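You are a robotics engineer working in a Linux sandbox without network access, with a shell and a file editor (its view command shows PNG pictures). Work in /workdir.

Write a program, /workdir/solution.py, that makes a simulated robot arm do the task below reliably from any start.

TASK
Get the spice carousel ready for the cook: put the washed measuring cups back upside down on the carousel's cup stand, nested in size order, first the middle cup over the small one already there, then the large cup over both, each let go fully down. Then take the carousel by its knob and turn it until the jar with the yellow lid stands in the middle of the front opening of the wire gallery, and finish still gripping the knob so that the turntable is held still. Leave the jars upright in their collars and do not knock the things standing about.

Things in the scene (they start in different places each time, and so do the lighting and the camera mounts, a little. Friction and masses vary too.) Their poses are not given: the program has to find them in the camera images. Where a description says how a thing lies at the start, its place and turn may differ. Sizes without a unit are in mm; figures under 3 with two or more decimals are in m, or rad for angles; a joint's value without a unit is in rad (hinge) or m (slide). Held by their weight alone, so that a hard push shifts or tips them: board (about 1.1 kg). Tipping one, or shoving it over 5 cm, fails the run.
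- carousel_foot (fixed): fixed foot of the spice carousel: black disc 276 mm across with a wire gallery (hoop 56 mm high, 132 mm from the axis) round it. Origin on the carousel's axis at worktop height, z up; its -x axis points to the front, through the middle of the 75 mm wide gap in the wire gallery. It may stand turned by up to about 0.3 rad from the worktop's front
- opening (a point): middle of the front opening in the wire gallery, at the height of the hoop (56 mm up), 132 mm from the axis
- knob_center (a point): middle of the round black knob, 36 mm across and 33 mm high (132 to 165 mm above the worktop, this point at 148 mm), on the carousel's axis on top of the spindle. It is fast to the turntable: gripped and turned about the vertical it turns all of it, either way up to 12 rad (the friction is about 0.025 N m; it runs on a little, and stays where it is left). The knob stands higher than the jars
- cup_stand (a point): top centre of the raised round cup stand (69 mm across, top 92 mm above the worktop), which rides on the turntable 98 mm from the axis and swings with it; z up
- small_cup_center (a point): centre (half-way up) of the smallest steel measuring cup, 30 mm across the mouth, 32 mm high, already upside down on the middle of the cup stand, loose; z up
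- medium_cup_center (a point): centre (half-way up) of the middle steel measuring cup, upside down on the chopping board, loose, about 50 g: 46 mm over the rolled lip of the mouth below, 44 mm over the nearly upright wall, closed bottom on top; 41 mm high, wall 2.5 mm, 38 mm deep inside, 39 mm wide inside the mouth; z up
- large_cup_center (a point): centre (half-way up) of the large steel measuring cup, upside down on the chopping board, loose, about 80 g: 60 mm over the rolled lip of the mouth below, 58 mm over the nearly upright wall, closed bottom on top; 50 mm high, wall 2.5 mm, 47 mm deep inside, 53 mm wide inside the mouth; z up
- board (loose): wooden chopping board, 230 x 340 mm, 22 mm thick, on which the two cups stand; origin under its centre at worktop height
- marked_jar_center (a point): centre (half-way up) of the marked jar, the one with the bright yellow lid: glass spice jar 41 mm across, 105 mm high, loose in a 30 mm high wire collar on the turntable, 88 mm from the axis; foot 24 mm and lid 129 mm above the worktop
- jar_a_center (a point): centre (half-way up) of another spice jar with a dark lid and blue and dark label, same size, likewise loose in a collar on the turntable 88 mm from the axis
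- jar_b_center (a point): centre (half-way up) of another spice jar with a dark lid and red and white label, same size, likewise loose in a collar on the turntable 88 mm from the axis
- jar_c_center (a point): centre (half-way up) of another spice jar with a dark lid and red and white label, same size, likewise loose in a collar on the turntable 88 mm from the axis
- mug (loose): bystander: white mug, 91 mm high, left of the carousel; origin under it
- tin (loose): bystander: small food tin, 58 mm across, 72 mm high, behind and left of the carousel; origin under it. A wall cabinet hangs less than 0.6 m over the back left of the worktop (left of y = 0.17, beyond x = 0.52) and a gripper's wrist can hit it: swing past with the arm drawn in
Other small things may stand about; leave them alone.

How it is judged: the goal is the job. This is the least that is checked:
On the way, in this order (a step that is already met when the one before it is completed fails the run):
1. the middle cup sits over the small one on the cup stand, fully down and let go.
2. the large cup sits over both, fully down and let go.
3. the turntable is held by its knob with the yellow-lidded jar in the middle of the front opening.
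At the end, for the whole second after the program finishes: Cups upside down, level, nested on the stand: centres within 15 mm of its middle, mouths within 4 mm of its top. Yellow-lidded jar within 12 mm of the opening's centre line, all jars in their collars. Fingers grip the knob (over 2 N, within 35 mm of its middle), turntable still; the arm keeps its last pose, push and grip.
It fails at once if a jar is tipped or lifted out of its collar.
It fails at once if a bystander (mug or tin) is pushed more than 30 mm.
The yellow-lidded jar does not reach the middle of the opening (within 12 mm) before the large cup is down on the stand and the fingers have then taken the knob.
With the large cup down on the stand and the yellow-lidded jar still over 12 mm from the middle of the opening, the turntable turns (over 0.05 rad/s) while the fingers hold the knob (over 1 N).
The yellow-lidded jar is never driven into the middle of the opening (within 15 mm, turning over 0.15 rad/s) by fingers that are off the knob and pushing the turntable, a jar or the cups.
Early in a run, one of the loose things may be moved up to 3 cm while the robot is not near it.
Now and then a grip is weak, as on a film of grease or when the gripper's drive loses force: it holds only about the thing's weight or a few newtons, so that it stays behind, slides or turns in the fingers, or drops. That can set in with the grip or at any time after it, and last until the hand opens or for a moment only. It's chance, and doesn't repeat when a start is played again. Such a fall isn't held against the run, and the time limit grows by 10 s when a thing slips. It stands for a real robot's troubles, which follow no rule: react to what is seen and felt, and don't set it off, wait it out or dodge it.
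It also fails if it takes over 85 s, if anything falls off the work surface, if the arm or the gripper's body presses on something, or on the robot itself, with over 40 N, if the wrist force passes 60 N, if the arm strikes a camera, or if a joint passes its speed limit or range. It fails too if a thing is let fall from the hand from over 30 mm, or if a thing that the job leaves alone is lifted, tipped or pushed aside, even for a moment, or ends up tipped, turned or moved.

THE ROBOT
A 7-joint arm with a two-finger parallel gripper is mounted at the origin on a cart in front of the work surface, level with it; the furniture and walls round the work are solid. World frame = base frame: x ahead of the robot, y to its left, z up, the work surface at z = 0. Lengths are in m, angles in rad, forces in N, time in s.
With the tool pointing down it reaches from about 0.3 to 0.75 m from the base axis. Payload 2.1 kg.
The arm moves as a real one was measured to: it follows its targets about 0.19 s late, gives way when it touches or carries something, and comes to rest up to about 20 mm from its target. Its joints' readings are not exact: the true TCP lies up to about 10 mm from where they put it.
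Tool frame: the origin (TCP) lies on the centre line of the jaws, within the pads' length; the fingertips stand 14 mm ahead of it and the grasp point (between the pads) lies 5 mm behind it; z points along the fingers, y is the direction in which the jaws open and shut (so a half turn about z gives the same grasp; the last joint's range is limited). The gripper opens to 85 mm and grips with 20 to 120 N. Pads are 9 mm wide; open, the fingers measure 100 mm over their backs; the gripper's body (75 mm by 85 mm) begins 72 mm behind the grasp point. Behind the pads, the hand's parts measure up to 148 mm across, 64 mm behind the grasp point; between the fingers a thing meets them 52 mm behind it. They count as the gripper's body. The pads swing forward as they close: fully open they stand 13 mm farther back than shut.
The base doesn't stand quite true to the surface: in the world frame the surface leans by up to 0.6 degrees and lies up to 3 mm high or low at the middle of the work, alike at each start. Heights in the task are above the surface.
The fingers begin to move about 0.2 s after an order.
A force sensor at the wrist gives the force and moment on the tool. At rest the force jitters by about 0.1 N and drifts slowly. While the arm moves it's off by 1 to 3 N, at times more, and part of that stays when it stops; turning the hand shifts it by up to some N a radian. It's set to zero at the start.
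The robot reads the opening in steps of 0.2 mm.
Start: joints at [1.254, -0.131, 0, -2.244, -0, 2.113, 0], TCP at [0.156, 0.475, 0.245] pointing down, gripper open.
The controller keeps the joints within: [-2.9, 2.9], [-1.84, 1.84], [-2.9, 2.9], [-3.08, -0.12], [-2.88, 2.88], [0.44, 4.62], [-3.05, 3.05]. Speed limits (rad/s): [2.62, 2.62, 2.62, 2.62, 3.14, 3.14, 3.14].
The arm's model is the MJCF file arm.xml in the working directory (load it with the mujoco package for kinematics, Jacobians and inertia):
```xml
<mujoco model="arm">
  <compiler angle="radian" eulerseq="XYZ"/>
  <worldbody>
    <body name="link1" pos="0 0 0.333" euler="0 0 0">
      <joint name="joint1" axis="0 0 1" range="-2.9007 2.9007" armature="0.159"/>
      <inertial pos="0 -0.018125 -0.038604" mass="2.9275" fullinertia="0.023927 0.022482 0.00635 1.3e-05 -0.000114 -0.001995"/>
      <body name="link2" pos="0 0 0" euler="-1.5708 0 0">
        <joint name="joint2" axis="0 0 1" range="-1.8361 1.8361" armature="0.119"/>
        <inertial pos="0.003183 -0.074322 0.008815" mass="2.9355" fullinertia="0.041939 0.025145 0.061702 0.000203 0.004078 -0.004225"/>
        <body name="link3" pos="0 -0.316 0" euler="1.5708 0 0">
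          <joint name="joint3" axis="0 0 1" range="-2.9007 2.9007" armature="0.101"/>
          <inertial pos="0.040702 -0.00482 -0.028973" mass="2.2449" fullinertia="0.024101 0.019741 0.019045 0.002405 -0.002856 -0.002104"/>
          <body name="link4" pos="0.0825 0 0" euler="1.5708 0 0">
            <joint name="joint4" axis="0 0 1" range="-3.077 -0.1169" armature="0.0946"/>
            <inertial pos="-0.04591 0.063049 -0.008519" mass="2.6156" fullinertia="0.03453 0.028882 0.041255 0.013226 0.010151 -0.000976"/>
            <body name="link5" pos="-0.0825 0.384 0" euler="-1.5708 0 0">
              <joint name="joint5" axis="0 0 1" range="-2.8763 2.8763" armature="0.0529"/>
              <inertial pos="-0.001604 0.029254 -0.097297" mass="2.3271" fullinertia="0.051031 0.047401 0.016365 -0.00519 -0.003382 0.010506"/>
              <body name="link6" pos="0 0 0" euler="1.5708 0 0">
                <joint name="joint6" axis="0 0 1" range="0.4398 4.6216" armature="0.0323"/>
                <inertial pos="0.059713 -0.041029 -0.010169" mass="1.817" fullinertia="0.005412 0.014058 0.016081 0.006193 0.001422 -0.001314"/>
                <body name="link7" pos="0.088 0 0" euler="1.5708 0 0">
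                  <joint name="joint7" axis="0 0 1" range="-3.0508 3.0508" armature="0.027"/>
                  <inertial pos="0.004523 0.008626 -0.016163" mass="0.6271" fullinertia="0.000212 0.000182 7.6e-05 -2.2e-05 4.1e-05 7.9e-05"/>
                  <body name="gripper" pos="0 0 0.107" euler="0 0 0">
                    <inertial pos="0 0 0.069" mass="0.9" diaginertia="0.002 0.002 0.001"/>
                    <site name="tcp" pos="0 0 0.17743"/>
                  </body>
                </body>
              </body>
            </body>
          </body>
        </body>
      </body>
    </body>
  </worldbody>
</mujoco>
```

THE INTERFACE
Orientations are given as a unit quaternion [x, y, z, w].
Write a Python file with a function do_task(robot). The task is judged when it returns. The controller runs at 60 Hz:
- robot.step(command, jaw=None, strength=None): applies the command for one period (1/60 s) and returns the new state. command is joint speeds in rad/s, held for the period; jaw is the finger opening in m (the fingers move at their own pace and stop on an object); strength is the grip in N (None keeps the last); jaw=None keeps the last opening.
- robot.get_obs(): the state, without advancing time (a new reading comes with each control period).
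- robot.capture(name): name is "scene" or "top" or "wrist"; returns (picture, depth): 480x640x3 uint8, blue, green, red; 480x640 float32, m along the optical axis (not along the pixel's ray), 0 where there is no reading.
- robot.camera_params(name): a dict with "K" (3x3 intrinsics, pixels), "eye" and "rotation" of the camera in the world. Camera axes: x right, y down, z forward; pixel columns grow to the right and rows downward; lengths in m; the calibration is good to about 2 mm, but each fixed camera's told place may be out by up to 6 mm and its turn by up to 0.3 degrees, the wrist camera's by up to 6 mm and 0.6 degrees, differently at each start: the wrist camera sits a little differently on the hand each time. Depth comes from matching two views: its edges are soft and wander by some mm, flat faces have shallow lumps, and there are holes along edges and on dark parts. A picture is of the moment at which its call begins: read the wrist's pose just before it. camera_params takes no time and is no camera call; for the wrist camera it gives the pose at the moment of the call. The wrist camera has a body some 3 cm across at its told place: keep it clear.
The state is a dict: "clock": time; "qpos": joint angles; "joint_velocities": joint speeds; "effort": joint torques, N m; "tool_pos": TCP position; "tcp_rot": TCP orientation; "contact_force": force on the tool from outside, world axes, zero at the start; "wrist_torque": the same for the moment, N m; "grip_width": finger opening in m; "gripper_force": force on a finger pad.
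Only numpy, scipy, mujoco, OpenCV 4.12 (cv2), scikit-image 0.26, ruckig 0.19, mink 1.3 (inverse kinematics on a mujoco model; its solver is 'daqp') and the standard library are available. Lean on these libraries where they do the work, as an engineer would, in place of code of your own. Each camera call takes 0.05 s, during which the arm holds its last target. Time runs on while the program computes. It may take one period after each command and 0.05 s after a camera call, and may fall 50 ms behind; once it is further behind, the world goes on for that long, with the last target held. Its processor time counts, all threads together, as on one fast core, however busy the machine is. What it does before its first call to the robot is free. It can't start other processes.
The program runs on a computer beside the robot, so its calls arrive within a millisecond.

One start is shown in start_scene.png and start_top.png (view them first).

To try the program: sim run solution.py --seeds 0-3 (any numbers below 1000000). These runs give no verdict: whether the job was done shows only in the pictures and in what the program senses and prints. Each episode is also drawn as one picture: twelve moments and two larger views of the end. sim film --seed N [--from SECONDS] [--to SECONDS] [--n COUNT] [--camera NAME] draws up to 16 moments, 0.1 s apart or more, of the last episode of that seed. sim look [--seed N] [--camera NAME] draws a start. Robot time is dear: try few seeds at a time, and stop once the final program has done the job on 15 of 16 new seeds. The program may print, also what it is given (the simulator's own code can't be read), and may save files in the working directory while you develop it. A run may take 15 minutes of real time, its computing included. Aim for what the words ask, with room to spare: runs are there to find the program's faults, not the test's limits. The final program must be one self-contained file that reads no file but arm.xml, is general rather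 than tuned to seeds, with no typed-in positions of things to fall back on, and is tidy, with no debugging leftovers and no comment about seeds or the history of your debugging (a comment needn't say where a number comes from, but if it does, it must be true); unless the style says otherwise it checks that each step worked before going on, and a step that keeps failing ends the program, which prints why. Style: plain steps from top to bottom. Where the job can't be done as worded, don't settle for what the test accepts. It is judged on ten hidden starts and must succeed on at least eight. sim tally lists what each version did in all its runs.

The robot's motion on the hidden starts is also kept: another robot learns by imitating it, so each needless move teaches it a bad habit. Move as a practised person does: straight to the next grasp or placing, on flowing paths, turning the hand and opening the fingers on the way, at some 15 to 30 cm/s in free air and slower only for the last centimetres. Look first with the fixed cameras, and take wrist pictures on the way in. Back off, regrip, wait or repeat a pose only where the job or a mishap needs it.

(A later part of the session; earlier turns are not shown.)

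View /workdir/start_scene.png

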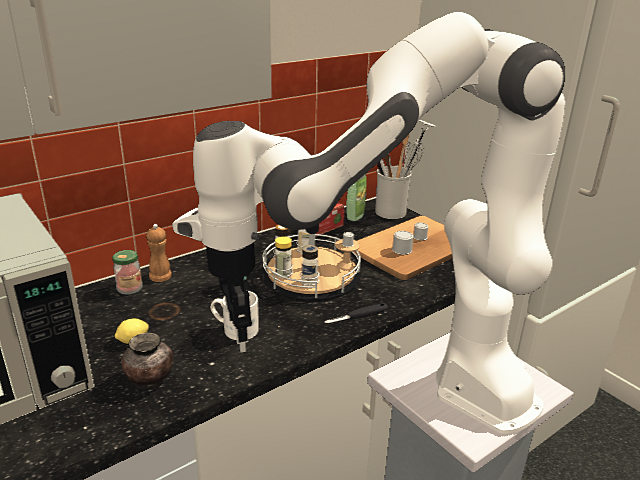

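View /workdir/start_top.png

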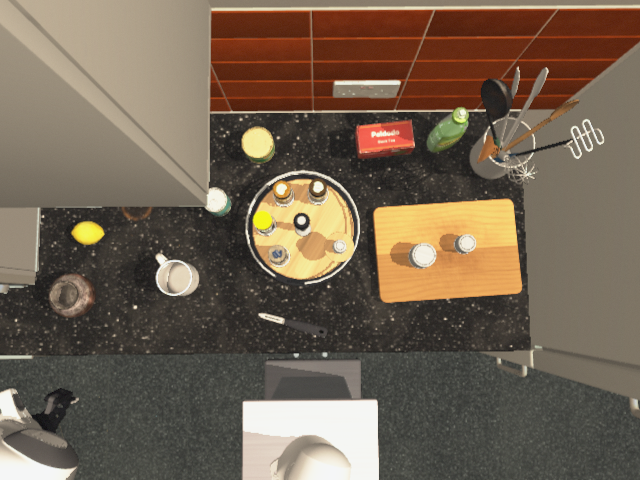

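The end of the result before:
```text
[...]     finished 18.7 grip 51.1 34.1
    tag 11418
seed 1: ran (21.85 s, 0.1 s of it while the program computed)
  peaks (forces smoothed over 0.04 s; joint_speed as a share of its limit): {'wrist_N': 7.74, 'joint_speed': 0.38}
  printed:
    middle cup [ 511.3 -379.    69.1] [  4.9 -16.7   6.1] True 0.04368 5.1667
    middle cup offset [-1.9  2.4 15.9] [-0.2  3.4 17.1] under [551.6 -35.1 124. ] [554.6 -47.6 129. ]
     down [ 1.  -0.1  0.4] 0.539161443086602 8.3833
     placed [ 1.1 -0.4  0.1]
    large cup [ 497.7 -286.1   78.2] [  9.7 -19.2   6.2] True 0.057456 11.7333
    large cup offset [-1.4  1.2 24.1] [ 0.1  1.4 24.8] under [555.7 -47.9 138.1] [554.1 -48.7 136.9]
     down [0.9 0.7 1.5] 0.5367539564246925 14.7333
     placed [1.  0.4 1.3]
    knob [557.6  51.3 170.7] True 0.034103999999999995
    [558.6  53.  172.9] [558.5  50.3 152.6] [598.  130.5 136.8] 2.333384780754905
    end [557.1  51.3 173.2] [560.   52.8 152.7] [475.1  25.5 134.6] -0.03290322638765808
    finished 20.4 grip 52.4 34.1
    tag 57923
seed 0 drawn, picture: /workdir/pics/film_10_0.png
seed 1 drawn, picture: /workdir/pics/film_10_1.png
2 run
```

View /workdir/pics/film_10_0.png

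```bash
cd /workdir; cat > show.py <<'E'
import pickle,sys,cv2,numpy as np
np.set_printoptions(precision=1,suppress=True,linewidth=200)
log,pics,sh=pickle.load(open(f'data/r{sys.argv[1]}.pkl','rb'))
t0,t1,n=map(float,sys.argv[2:5]) if len(sys.argv)>2 else (0,99,0)
if n:
  for i in range(4,len(log),int(n)):
    pose,c,j,o=log[i]
    if t0<o['clock']<t1:print('%.2f'%o['clock'],o['tool_pos']*1e3,(o['tool_pos']-log[i-4][0][:3])*1e3,'v%3d'%(np.linalg.norm(o['tool_pos']-log[i-1][3]['tool_pos'])/(o['clock']-log[i-1][3]['clock'])*1e3),o['contact_force'],'w %.1f f %.1f j %.0f'%(o['grip_width']*1e3,o['gripper_force'],j*1e3))
ims=[]
for nm,im,dp,p,o in pics:
    if t0<o['clock']<t1: im=cv2.resize(im,(480,360),interpolation=cv2.INTER_AREA);cv2.putText(im,'%.2f'%o['clock'],(5,20),0,.7,(0,255,0),2);ims.append(im)
ims=ims[:24]
while len(ims)%4 or not ims:ims.append(np.zeros((360,480,3),'u1'))
cv2.imwrite('a.png',np.vstack([np.hstack(ims[i:i+4]) for i in range(0,len(ims),4)]))
E
python show.py 11418 0 99 6
```

View /workdir/a.png

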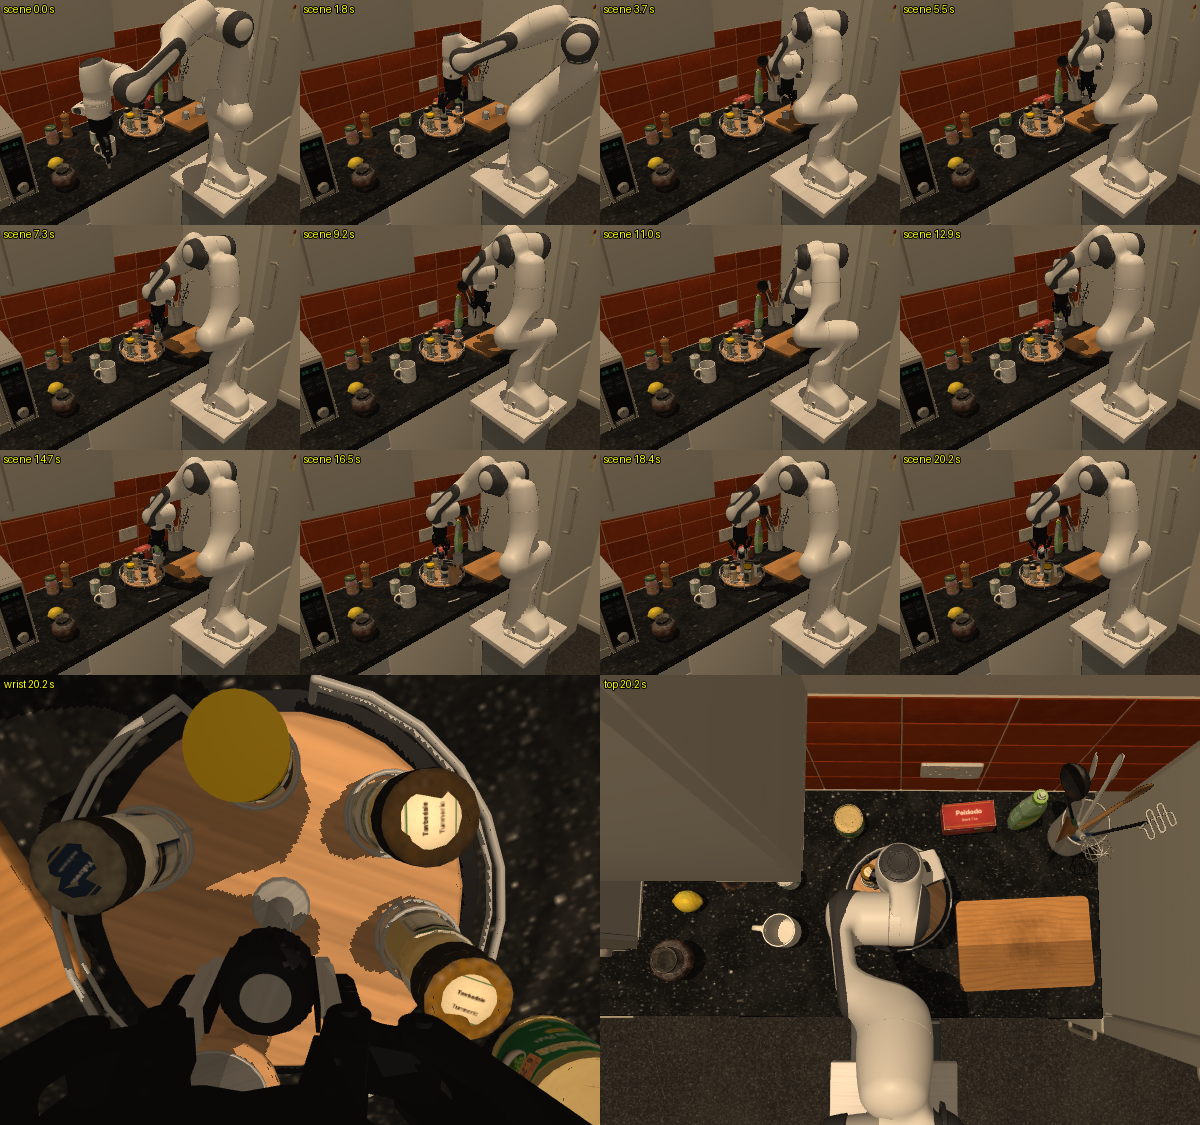

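```text
0.25 [154.8 472.3 240.3] [-0.9 -2.8 -4.8] v  0 [-0.  -0.2  0. ] w 85.3 f 0.0 j 85
0.35 [155.1 472.6 241.8] [-1.  -1.8 -3.3] v 29 [-0.2  1.4  0.1] w 85.3 f 0.0 j 85
0.45 [157.1 471.1 245.7] [-0.6  0.7  0.6] v 62 [0.1 1.3 1.1] w 85.0 f 0.0 j 85
0.55 [161.6 462.2 248.3] [0.  1.6 3.2] v138 [-0.2  1.8 -1.2] w 85.0 f 0.0 j 85
0.65 [168.8 445.1 248.7] [0.7 0.6 3.5] v218 [-0.2  2.8  0.4] w 85.0 f 0.0 j 85
0.75 [178.5 421.1 247.8] [ 1.3 -0.9  2.7] v283 [-1.8 -1.5  1.5] w 85.0 f 0.0 j 85
0.85 [189.8 393.  247.2] [ 1.9 -2.6  2. ] v309 [ 2.5 -2.7  0.4] w 85.0 f 0.0 j 85
0.95 [201.5 364.3 247.1] [ 2.4 -3.5  2. ] v308 [ 2.2 -2.9 -1.4] w 85.0 f 0.0 j 85
1.05 [212.2 335.8 247.3] [ 1.9 -4.2  2.1] v300 [ 3.7 -1.4  1. ] w 85.0 f 0.0 j 85
1.15 [222.6 307.9 247.3] [ 1.1 -4.3  2.2] v295 [ 5.3 -2.1  0.2] w 85.0 f 0.0 j 85
1.25 [233.2 280.3 247.2] [ 0.5 -4.   2.1] v295 [ 4.2 -2.6  0.2] w 85.0 f 0.0 j 85
1.35 [244.2 252.6 247.2] [ 0.3 -3.9  2. ] v298 [ 4.3 -1.7 -2.6] w 85.0 f 0.0 j 85
1.45 [255.5 224.7 247.1] [ 0.3 -4.   2. ] v300 [ 5.6 -6.4  0.1] w 85.0 f 0.0 j 85
1.55 [266.7 196.7 247.2] [ 0.3 -4.1  2. ] v300 [ 5.6 -3.8  0.8] w 85.0 f 0.0 j 85
1.65 [277.8 168.8 247.3] [ 0.2 -4.3  2.1] v299 [ 6.5 -4.8  2.5] w 85.0 f 0.0 j 85
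1.75 [288.9 140.9 247.4] [ 0.  -4.4  2.2] v299 [ 6.1 -5.4 -0.2] w 85.0 f 0.0 j 85
1.85 [300.2 113.1 247.2] [ 0.1 -4.3  2. ] v299 [ 7.7 -8.1 -0.6] w 85.0 f 0.0 j 85
1.95 [310.7  85.  246.5] [-0.6 -4.6  1.3] v299 [ 8.7 -8.8 -0.8] w 85.0 f 0.0 j 85
2.05 [322.3  57.2 246.4] [-0.3 -4.6  1.2] v300 [ 8.6 -8.7  0.6] w 85.0 f 0.0 j 85
2.15 [334.   29.4 246.6] [ 0.2 -4.6  1.4] v300 [ 4.8 -8.9 -0.7] w 85.0 f 0.0 j 85
2.25 [345.4   1.6 246.8] [ 0.4 -4.5  1.7] v299 [  6.8 -11.    1.8] w 85.0 f 0.0 j 85
2.35 [356.7 -26.1 247. ] [ 0.5 -4.4  1.8] v298 [  5.4 -11.2  -0.5] w 85.0 f 0.0 j 85
2.45 [368.1 -53.8 247. ] [ 0.7 -4.3  1.9] v298 [  4.5 -10.9  -0.5] w 85.0 f 0.0 j 85
2.55 [379.5 -81.5 247. ] [ 0.9 -4.2  1.8] v299 [  3.7 -12.9   0.2] w 85.0 f 0.0 j 85
2.65 [ 391.  -109.3  247. ] [ 1.2 -4.1  1.8] v299 [  4.4 -13.7   0.7] w 85.0 f 0.0 j 85
2.75 [ 402.5 -137.1  246.4] [ 1.4 -4.1  2.1] v300 [  4.4 -12.   -1.7] w 85.0 f 0.0 j 85
2.85 [ 414.  -164.9  242.9] [ 1.7 -4.1  2.8] v306 [  3.1 -16.1   2.5] w 85.0 f 0.0 j 85
2.95 [ 425.4 -192.7  232.9] [ 2.  -4.3  3.3] v326 [  2.9 -14.8   2.4] w 85.0 f 0.0 j 85
3.05 [ 436.1 -218.8  214.9] [ 2.5 -5.   2.4] v336 [  0.3 -17.6   3.3] w 85.0 f 0.0 j 85
3.15 [ 444.7 -239.9  191.5] [ 2.8 -5.8 -0. ] v315 [  1.3 -16.   -0.1] w 85.0 f 0.0 j 85
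3.30 [ 451.9 -258.1  155.3] [  4.4 -10.  -14.2] v252 [  0.6 -17.4  -0.7] w 85.0 f 0.0 j 72
3.40 [ 453.7 -262.   136.9] [ 2.5 -4.2 -4.3] v156 [ -0.8 -16.5  -0. ] w 85.0 f 0.0 j 72
3.50 [ 454.3 -264.3  125. ] [ 3.2 -2.5 -3.2] v 98 [  0.5 -14.8  -1.5] w 83.7 f 0.0 j 72
3.60 [ 453.  -267.4  116.9] [ 2.6 -1.7 -1. ] v 87 [ -1.1 -15.   -0.8] w 72.2 f 0.0 j 72
3.70 [ 451.6 -270.1  107.8] [ 1.5 -2.5  0.9] v104 [ -0.7 -16.4   0.9] w 72.1 f 0.0 j 72
3.80 [ 451.  -270.2   96. ] [ 1.  -2.5  1. ] v126 [  0.2 -15.7   1. ] w 72.1 f 0.0 j 72
3.90 [ 450.7 -270.    82.8] [ 0.6 -2.3 -0.2] v133 [ -0.1 -16.   -1. ] w 72.1 f 0.0 j 72
4.00 [ 450.5 -269.9   69.6] [ 0.4 -2.1 -1.4] v129 [ -1.6 -14.8  -0.3] w 72.1 f 0.0 j 72
4.10 [ 450.5 -269.9   57.5] [ 0.5 -2.1 -2.5] v109 [ -0.  -16.   -0.4] w 72.1 f 0.0 j 72
4.20 [ 450.6 -269.8   49.3] [ 0.6 -2.1 -3.4] v 57 [  0.1 -16.   -0.3] w 72.1 f 0.0 j 72
4.30 [ 450.6 -269.6   47.2] [ 0.6 -1.8 -3. ] v  2 [ -0.6 -15.3   0. ] w 72.1 f 0.0 j 0
4.40 [ 451.3 -269.7   48.6] [ 1.3 -2.  -1.4] v 18 [ -0.9 -15.1   0.3] w 72.1 f 0.0 j 0
4.50 [ 451.5 -269.7   49.8] [ 1.5 -2.  -0.2] v  7 [ -0.2 -15.3   0. ] w 61.2 f 0.0 j 0
4.60 [ 451.3 -269.6   49.9] [ 1.3 -1.8 -0.2] v  5 [ -0.1 -15.2  -0. ] w 46.0 f 0.0 j 0
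4.70 [ 451.8 -269.8   51.7] [ 1.7 -2.   1.7] v  7 [ -0.5 -15.5   0.2] w 42.2 f 52.2 j 0
4.80 [ 450.8 -269.1   51. ] [ 0.8 -1.4  1. ] v 19 [ -0.5 -15.6  -1. ] w 42.2 f 52.2 j 0
4.90 [ 450.2 -268.7   50.8] [ 0.1 -1.  -0.4] v  8 [ -0.1 -15.6  -0.6] w 43.3 f 17.0 j 0
5.00 [ 449.3 -268.2   53.3] [-0.7 -0.4 -3. ] v 49 [  0.1 -15.8  -1.6] w 43.5 f 13.7 j 0
5.10 [ 448.8 -267.8   63. ] [-1.3 -0.  -5. ] v134 [ -1.8 -15.1  -3.5] w 43.5 f 13.3 j 0
5.20 [ 449.  -267.8   81.6] [-1.  -0.1 -4.2] v217 [ -0.2 -17.3  -2.8] w 43.5 f 13.3 j 0
5.30 [ 449.6 -268.1  105.9] [-0.4 -0.4 -1.1] v252 [  0.7 -16.6  -1.2] w 43.5 f 13.3 j 0
5.40 [ 449.9 -268.1  130.7] [-0.3 -0.6  2. ] v236 [ -1.7 -14.4  -1.7] w 43.5 f 13.3 j 0
5.50 [ 450.4 -265.6  151.3] [-0.9 -0.6  3.6] v185 [ -2.  -17.2   0.9] w 43.5 f 13.3 j 0
5.60 [ 453.2 -258.1  164.8] [-1.6 -0.6  3.6] v148 [ -1.2 -16.4   1.4] w 43.5 f 13.3 j 0
5.70 [ 459.5 -243.8  170.1] [-1.5 -0.1  2.2] v190 [ -1.1 -17.    1.5] w 43.5 f 13.3 j 0
5.80 [ 469.6 -222.9  170.3] [-0.6  0.9  0.4] v260 [  0.5 -16.9   0.2] w 43.5 f 13.3 j 0
5.90 [ 481.  -196.5  169.5] [-0.5  2.8 -0.5] v299 [ -0.2 -18.1   1.1] w 43.5 f 13.3 j 0
6.05 [ 499.3 -155.4  168.5] [ 5.9 17.9 -1.5] v295 [ -0.  -14.8  -0.1] w 43.5 f 13.3 j 0
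6.15 [ 510.4 -132.9  168.3] [ 0.4  4.5 -1.7] v224 [ -1.1 -14.4   0.3] w 43.5 f 13.3 j 0
6.25 [ 519.3 -117.3  168.5] [ 1.3  4.8 -1.5] v139 [ -0.9 -14.5  -0.1] w 43.5 f 13.3 j 0
6.35 [ 524.3 -110.6  168.7] [ 1.6  4.2 -1.3] v 49 [ -0.2 -14.5   0.1] w 43.5 f 13.3 j 0
6.45 [ 526.2 -110.1  169. ] [ 1.3  2.2 -1. ] v 11 [ -0.3 -15.5  -0.6] w 43.5 f 13.3 j 0
6.55 [ 526.4 -110.2  169.1] [ 0.8  1.1 -0.6] v  1 [ -0.6 -15.8  -0.7] w 43.5 f 13.3 j 0
6.65 [ 525.9 -110.1  168. ] [0.2 1.1 1.1] v 28 [ -0.  -15.6   0.2] w 43.5 f 13.3 j 0
6.75 [ 525.6 -110.   161.8] [-0.   1.2  1.9] v 85 [ -0.3 -15.7   0.5] w 43.5 f 13.3 j 0
6.85 [ 525.5 -110.   151.4] [-0.2  1.2  0.3] v112 [  0.8 -15.7   0.8] w 43.5 f 13.3 j 0
6.95 [ 525.3 -109.9  140.3] [-0.4  1.3 -1.8] v107 [ -0.8 -15.3   0. ] w 43.5 f 13.3 j 0
7.05 [ 525.4 -110.   130.4] [-0.3  1.2 -2.9] v 89 [ -0.3 -16.1  -0.2] w 43.5 f 13.3 j 0
7.15 [ 525.7 -110.   123.6] [ 0.1  1.2 -3.3] v 51 [ -0.  -14.7  -0.3] w 43.5 f 13.3 j 0
7.25 [ 526.2 -110.1  120.5] [ 0.5  1.1 -2.1] v 16 [ -1.  -15.1   0.6] w 43.5 f 13.1 j 0
7.35 [ 526.8 -110.3  120.2] [1.1 0.9 0.8] v  4 [ -0.4 -15.1   1.6] w 43.5 f 13.1 j 0
7.45 [ 527.  -110.4  119.6] [1.3 0.8 2.8] v  8 [ -0.6 -15.    1.7] w 43.5 f 13.3 j 0
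7.55 [ 527.  -110.5  119.1] [1.3 0.7 3.1] v  1 [ -0.3 -15.2   1.6] w 43.5 f 13.5 j 0
7.65 [ 526.9 -110.5  119. ] [1.3 0.7 3. ] v  1 [ -0.  -15.4   1.5] w 43.5 f 13.3 j 72
7.75 [ 526.9 -110.5  119. ] [1.3 0.7 3. ] v  0 [ -0.5 -15.1   1.1] w 43.5 f 13.3 j 72
7.85 [ 526.8 -110.5  118.9] [1.2 0.7 2.9] v  0 [ -0.4 -15.3   0.2] w 54.4 f 0.0 j 72
7.95 [ 526.8 -110.5  118.8] [1.2 0.7 2.9] v  2 [ -0.3 -15.2   0.6] w 69.6 f 0.0 j 72
8.05 [ 526.7 -110.5  118.6] [1.  0.7 1.4] v  1 [ -0.3 -15.   -0.1] w 72.1 f 0.0 j 72
8.15 [ 526.1 -110.6  120.3] [ 0.4  0.6 -2. ] v 39 [ -1.2 -15.8  -1.1] w 72.1 f 0.0 j 72
8.30 [ 525.3 -110.6  136.1] [-0.3  0.6  2.8] v153 [  0.5 -16.   -0.5] w 72.1 f 0.0 j 72
8.40 [ 525.8 -110.7  152.8] [ 0.1  0.5 -2.6] v175 [ -0.3 -16.    1.2] w 72.1 f 0.0 j 72
8.50 [ 525.8 -110.7  170.3] [0.2 0.6 0.5] v165 [ -0.5 -15.1   0.7] w 72.1 f 0.0 j 72
8.60 [ 525.3 -112.4  183.5] [0.4 0.9 3.3] v107 [  0.2 -15.2   0.8] w 72.1 f 0.0 j 72
8.70 [ 523.  -119.1  188.8] [0.4 1.1 4. ] v101 [ -0.3 -15.2   1.3] w 72.1 f 0.0 j 72
8.80 [ 518.1 -132.8  187.8] [0.1 0.5 2.1] v181 [  0.9 -13.9  -0.4] w 72.1 f 0.0 j 72
8.90 [ 510.3 -153.7  185.1] [-0.7 -0.5 -0.6] v252 [  0.1 -15.6  -0.6] w 72.1 f 0.0 j 72
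9.00 [ 500.7 -180.4  183.9] [-1.5 -2.1 -1.8] v301 [ -0.5 -16.5   1.2] w 72.1 f 0.0 j 72
9.10 [ 489.8 -209.8  184.4] [-2.7 -3.5 -1.4] v314 [ -1.9 -16.2   0.1] w 72.1 f 0.0 j 72
9.20 [ 479.8 -238.9  185.2] [-2.8 -4.3 -0.1] v301 [ -0.2 -17.1  -0.5] w 72.1 f 0.0 j 72
9.30 [ 470.1 -266.7  183.1] [-2.7 -3.7  1.4] v292 [ -1.  -16.1  -0. ] w 72.1 f 0.0 j 72
9.40 [ 461.  -294.1  174.9] [-1.9 -3.   1.9] v308 [ -2.4 -15.6   3.2] w 72.1 f 0.0 j 72
9.55 [ 448.  -332.8  153.5] [ -5.7 -15.3  -7.3] v300 [  0.2 -16.2  -1.1] w 72.1 f 0.0 j 85
9.65 [ 441.3 -351.8  139.6] [-1.8 -3.7 -3. ] v213 [  1.  -17.2  -0.2] w 72.1 f 0.0 j 85
9.75 [ 437.1 -366.6  130.3] [-1.5 -3.3 -3.9] v154 [ -0.8 -16.5  -0.5] w 73.4 f 0.0 j 85
9.85 [ 434.8 -377.2  125. ] [-1.2 -3.4 -2.2] v 99 [ -0.9 -16.2   1. ] w 84.8 f 0.0 j 85
9.95 [ 434.4 -382.4  118.2] [-0.7 -3.4  0.5] v 89 [ -1.  -15.7   0.4] w 85.0 f 0.0 j 85
10.05 [ 434.9 -382.5  107.4] [-0.1 -2.6  1.4] v122 [ -0.5 -14.3  -0.1] w 85.0 f 0.0 j 85
10.15 [ 434.8 -381.3   94.1] [-0.2 -1.5  0.1] v136 [ -0.4 -13.7  -1. ] w 85.0 f 0.0 j 85
10.25 [ 434.2 -380.7   80.6] [-0.7 -0.9 -1.4] v133 [ -2.4 -14.8   0.1] w 85.0 f 0.0 j 85
10.35 [ 434.2 -380.7   67.9] [-0.8 -0.8 -2.2] v122 [ -0.4 -16.5  -0.9] w 85.0 f 0.0 j 85
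10.45 [ 434.4 -380.9   56.9] [-0.5 -1.  -2.6] v 96 [ -0.7 -14.6  -1.1] w 85.0 f 0.0 j 85
10.55 [ 434.5 -381.    50.1] [-0.4 -1.1 -3.1] v 42 [  0.1 -15.4  -0.4] w 85.0 f 0.0 j 85
10.65 [ 434.5 -381.    49.1] [-0.4 -1.1 -2.4] v  7 [  0.2 -15.8   0.5] w 85.0 f 0.0 j 0
10.75 [ 435.  -381.3   50.2] [-0.  -1.5 -1.2] v 13 [ -0.7 -15.7   0.6] w 85.0 f 0.0 j 0
10.85 [ 435.2 -381.6   51. ] [ 0.3 -1.7 -0.5] v  3 [ -0.5 -15.5  -0.1] w 71.6 f 0.0 j 0
10.95 [ 435.3 -381.6   51.9] [ 0.3 -1.8  0.5] v 50 [  1.2 -16.9   0.7] w 58.5 f 54.3 j 0
11.05 [ 435.6 -381.7   53.8] [ 0.6 -1.9  2.4] v  1 [  0.3 -15.5  -0.4] w 58.5 f 54.1 j 0
11.15 [ 435.  -381.1   52.9] [ 0.  -1.2  1.3] v 14 [ -0.8 -15.3  -1.1] w 58.5 f 54.1 j 0
11.25 [ 434.5 -380.6   52.7] [-0.5 -0.8 -1. ] v  9 [ -0.3 -15.3  -1.2] w 58.5 f 54.1 j 0
11.35 [ 433.9 -380.1   56.6] [-1.1 -0.2 -4.3] v 69 [ -0.9 -15.7  -1.9] w 58.5 f 54.1 j 0
11.45 [ 433.6 -379.8   69.1] [-1.4  0.1 -5.8] v166 [ -0.5 -16.3  -4.1] w 58.5 f 54.2 j 0
11.55 [ 434.1 -380.    90.7] [-0.9 -0.2 -4. ] v245 [ -0.9 -15.8  -1.8] w 58.5 f 54.2 j 0
11.65 [ 434.6 -380.4  117.2] [-0.4 -0.5 -0.3] v270 [  0.6 -15.9   1.2] w 58.5 f 54.1 j 0
11.75 [ 434.6 -380.1  143.1] [-0.5 -0.5  2.8] v243 [  0.2 -17.8   0.5] w 58.5 f 54.2 j 0
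11.85 [ 435.  -377.4  164.2] [-1.  -0.5  4. ] v187 [ -1.5 -17.3   1.6] w 58.5 f 54.2 j 0
11.95 [ 437.5 -369.5  177.8] [-1.  -0.4  3.6] v152 [  0.9 -17.4  -0.1] w 58.5 f 54.2 j 0
12.05 [ 443.2 -354.9  183.5] [-0.2 -0.2  2.2] v190 [ -0.7 -16.2  -1.1] w 58.5 f 54.2 j 0
12.15 [ 450.3 -332.5  183.2] [-0.1  1.3 -0.3] v262 [  0.9 -16.8  -0.9] w 58.5 f 54.2 j 0
12.25 [ 459.8 -304.9  181.4] [ 0.7  2.9 -2.2] v307 [ -0.2 -14.1  -1.1] w 58.5 f 54.2 j 0
12.35 [ 469.9 -275.1  181. ] [ 1.4  4.6 -2.6] v315 [  1. -14.  -2.] w 58.5 f 54.2 j 0
12.45 [ 479.5 -245.8  182. ] [ 1.4  5.4 -1.6] v301 [ -2.9 -14.8   1.1] w 58.5 f 54.2 j 0
12.55 [ 488.3 -217.7  183.4] [ 0.7  5.1 -0.2] v290 [ -1.  -13.6   0.7] w 58.5 f 54.2 j 0
12.65 [ 497.  -190.1  184.2] [-0.1  4.2  0.6] v289 [ -0.5 -15.    0.2] w 58.5 f 54.2 j 0
12.80 [ 509.9 -150.4  184.3] [-0.6  3.8  0.7] v251 [ -1.2 -14.4  -0.4] w 58.5 f 54.2 j 0
12.90 [ 515.6 -129.7  184.1] [-1.1  4.7  0.5] v187 [ -0.4 -14.1  -1.5] w 58.5 f 54.2 j 0
13.00 [ 519.5 -116.   183.8] [-1.1  5.2  0.1] v113 [ -0.1 -15.6  -0.6] w 58.5 f 54.2 j 0
13.10 [ 522.2 -108.8  183.5] [-0.9  4.5 -0.1] v 50 [  0.1 -13.8  -1. ] w 58.5 f 54.2 j 0
13.20 [ 523.3 -107.5  183.4] [-0.8  3.  -0.1] v  4 [ -0.4 -15.3  -0.3] w 58.5 f 54.2 j 0
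13.30 [ 523.6 -108.3  182.6] [-0.6  1.8  0.7] v 21 [ -0.1 -15.6  -0.6] w 58.5 f 54.2 j 0
13.40 [ 524.7 -109.1  178. ] [0.5 1.  1.7] v 70 [  0.2 -15.5   0.1] w 58.5 f 54.2 j 0
13.50 [ 524.8 -109.1  168.4] [0.6 1.  0.7] v107 [ -1.  -15.   -0.8] w 58.5 f 54.2 j 0
13.60 [ 524.4 -109.   157.4] [ 0.2  1.1 -1.3] v107 [ -0.7 -14.9  -1.9] w 58.5 f 54.2 j 0
13.70 [ 524.2 -109.   147.4] [-0.   1.1 -2.3] v 95 [ -0.4 -15.4  -1. ] w 58.5 f 54.2 j 0
13.80 [ 524.3 -109.   138.5] [ 0.1  1.1 -2.2] v 84 [ -1.2 -16.7   0.2] w 58.5 f 54.2 j 0
13.90 [ 524.6 -109.1  130.7] [ 0.4  1.  -1.8] v 70 [ -1.1 -16.1  -0.7] w 58.5 f 54.2 j 0
14.00 [ 524.8 -109.1  125.2] [ 0.6  1.  -1.6] v 42 [ -0.7 -14.9  -0.1] w 58.5 f 54.2 j 0
14.10 [ 524.9 -109.1  122.1] [ 0.7  1.  -0.9] v 25 [ -2.9 -15.5   6.6] w 58.5 f 55.2 j 0
14.20 [ 526.  -109.4  122. ] [1.8 0.7 1.8] v 10 [ -0.4 -15.1   1.9] w 58.5 f 54.5 j 85
14.30 [ 526.1 -109.5  122.1] [1.9 0.7 1.9] v  0 [ -0.3 -15.2  -0.2] w 58.5 f 54.1 j 85
14.40 [ 526.1 -109.5  122.1] [1.9 0.7 1.9] v  0 [ -0.3 -15.5   0.1] w 64.3 f 0.0 j 85
14.50 [ 526.1 -109.5  122.1] [1.9 0.7 1.9] v  0 [ -0.4 -15.2   0.6] w 79.3 f 0.0 j 85
14.60 [ 526.  -109.4  122.1] [1.8 0.7 1.1] v  0 [ -0.3 -15.1   0.2] w 85.0 f 0.0 j 85
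14.70 [ 525.2 -109.3  123.8] [ 1.   0.9 -1.5] v 39 [ -0.3 -15.3  -1.4] w 85.0 f 0.0 j 85
14.80 [ 524.4 -109.1  132.3] [ 0.1  1.  -3.1] v120 [ -0.7 -15.4  -0.3] w 85.0 f 0.0 j 85
14.95 [ 524.9 -109.3  157.2] [ 0.6  0.9 -0.9] v178 [ -1.  -16.1  -0.5] w 85.0 f 0.0 j 85
15.05 [ 524.6 -109.3  175.3] [0.4 0.9 1.7] v175 [ -1.2 -16.2   1.5] w 85.0 f 0.0 j 64
15.15 [ 524.6 -109.2  190.3] [-0.  -0.2  4.1] v124 [ -1.6 -14.6   1.1] w 85.0 f 0.0 j 64
15.25 [ 525.7 -106.7  198. ] [-0.8 -2.5  5. ] v 65 [ -0.8 -15.9   1. ] w 71.6 f 0.0 j 64
15.35 [529.3 -97.  198.1] [-1.4 -3.6  3.2] v143 [ -0.3 -17.6  -0.5] w 64.0 f 0.0 j 64
15.45 [535.5 -79.1 195.5] [-1.4 -2.   0.4] v216 [  0.3 -15.1   1. ] w 64.0 f 0.0 j 64
15.60 [548.6 -46.6 193.9] [ 4.4 11.5 -1.2] v227 [  1.3 -15.8   0.3] w 64.0 f 0.0 j 64
15.70 [555.8 -28.7 194.2] [ 1.4  2.8 -0.9] v167 [  0.2 -14.5   0.2] w 64.0 f 0.0 j 64
15.80 [560.1 -17.3 195.1] [1.9 3.2 0. ] v 85 [  0.4 -13.6   0.2] w 64.0 f 0.0 j 64
15.90 [561.5 -13.5 195.3] [1.6 2.  1. ] v 15 [  0.2 -14.7   0.5] w 64.0 f 0.0 j 64
16.00 [561.3 -13.4 192.4] [0.6 0.1 2.4] v 49 [ -0.4 -15.4   1.8] w 64.0 f 0.0 j 64
16.10 [561.2 -13.4 183.8] [ 0.4 -0.1  2.5] v108 [  0.4 -15.4   0.7] w 64.0 f 0.0 j 64
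16.20 [560.8 -13.4 171.4] [ 0.1 -0.1  0.5] v128 [ -0.5 -16.   -1.1] w 64.0 f 0.0 j 64
16.30 [560.5 -13.4 159.6] [-0.2 -0.1 -2. ] v102 [ -0.1 -16.2  -0.9] w 64.0 f 0.0 j 64
16.40 [560.5 -13.4 153. ] [-0.2 -0.1 -3.5] v 37 [ -1.3 -15.9  -0.7] w 64.0 f 0.0 j 0
16.50 [560.7 -13.4 152.5] [ 0.  -0.1 -2.9] v  6 [ -0.2 -15.2   0.2] w 64.0 f 0.0 j 0
16.60 [560.8 -13.4 152.6] [ 0.1 -0.1 -2.7] v  0 [ -0.4 -15.4   0.1] w 62.7 f 0.0 j 0
16.70 [560.8 -13.4 152.6] [ 0.1 -0.1 -2.7] v  0 [ -0.3 -15.2  -0. ] w 48.0 f 0.0 j 0
16.80 [562.2 -13.4 153.4] [ 1.5 -0.2 -1.9] v 21 [ -4.3 -14.5   5.3] w 34.1 f 52.6 j 0
16.95 [562.1 -13.4 153.5] [ 1.4 -0.2 -1.9] v  0 [  0.6 -15.1  -1.5] w 34.1 f 52.2 j 0
17.05 [562.1 -13.4 153.5] [ 1.4 -0.2 -1.9] v  0 [  0.7 -15.2  -1.8] w 34.1 f 52.2 j 0
17.15 [562.1 -13.4 153.5] [ 1.4 -0.2 -1.9] v  0 [  0.7 -14.6  -1.4] w 34.1 f 52.3 j 0
17.25 [562.1 -13.4 153.5] [ 1.4 -0.2 -1.9] v  0 [  1.6 -15.1  -1.9] w 34.1 f 52.2 j 0
17.35 [562.1 -13.4 153.5] [ 1.4 -0.2 -1.9] v  0 [  3.2 -15.   -3.7] w 34.1 f 52.0 j 0
17.45 [562.1 -13.4 153.5] [ 1.4 -0.2 -1.9] v  0 [  5.1 -14.6  -4.5] w 34.1 f 51.8 j 0
17.55 [562.1 -13.4 153.5] [ 1.4 -0.2 -1.9] v  0 [  7.1 -12.9  -5.2] w 34.1 f 51.6 j 0
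17.65 [562.1 -13.4 153.5] [ 1.4 -0.2 -1.9] v  0 [  8.7 -12.2  -4.4] w 34.1 f 51.4 j 0
17.75 [562.2 -13.4 153.5] [ 1.4 -0.2 -1.9] v  0 [  9.3 -12.9  -3.8] w 34.1 f 51.3 j 0
17.85 [562.2 -13.4 153.5] [ 1.5 -0.2 -1.9] v  0 [ 11.  -11.   -3.9] w 34.1 f 51.2 j 0
17.95 [562.2 -13.4 153.5] [ 1.5 -0.2 -1.9] v  0 [10.5 -8.6 -2.3] w 34.1 f 51.1 j 0
18.05 [562.3 -13.4 153.5] [ 1.6 -0.1 -1.9] v  0 [10.7 -9.7 -3. ] w 34.1 f 51.1 j 0
18.15 [562.3 -13.4 153.5] [ 1.6 -0.1 -1.9] v  0 [10.6 -8.9 -4. ] w 34.1 f 51.1 j 0
18.25 [562.3 -13.4 153.5] [ 1.6 -0.1 -1.9] v  0 [10.6 -9.  -4.1] w 34.1 f 51.1 j 0
18.35 [562.4 -13.4 153.5] [ 1.6 -0.1 -1.9] v  0 [11.8 -8.  -3.3] w 34.1 f 51.1 j 0
18.45 [562.4 -13.4 153.5] [ 1.6 -0.1 -1.9] v  0 [11.3 -8.  -3.6] w 34.1 f 51.1 j 0
18.55 [562.4 -13.4 153.5] [ 1.6 -0.1 -1.9] v  0 [11.3 -7.8 -3.4] w 34.1 f 51.1 j 0
18.65 [562.4 -13.4 153.5] [ 1.6 -0.1 -1.9] v  0 [11.3 -7.9 -3.9] w 34.1 f 51.1 j 0
```

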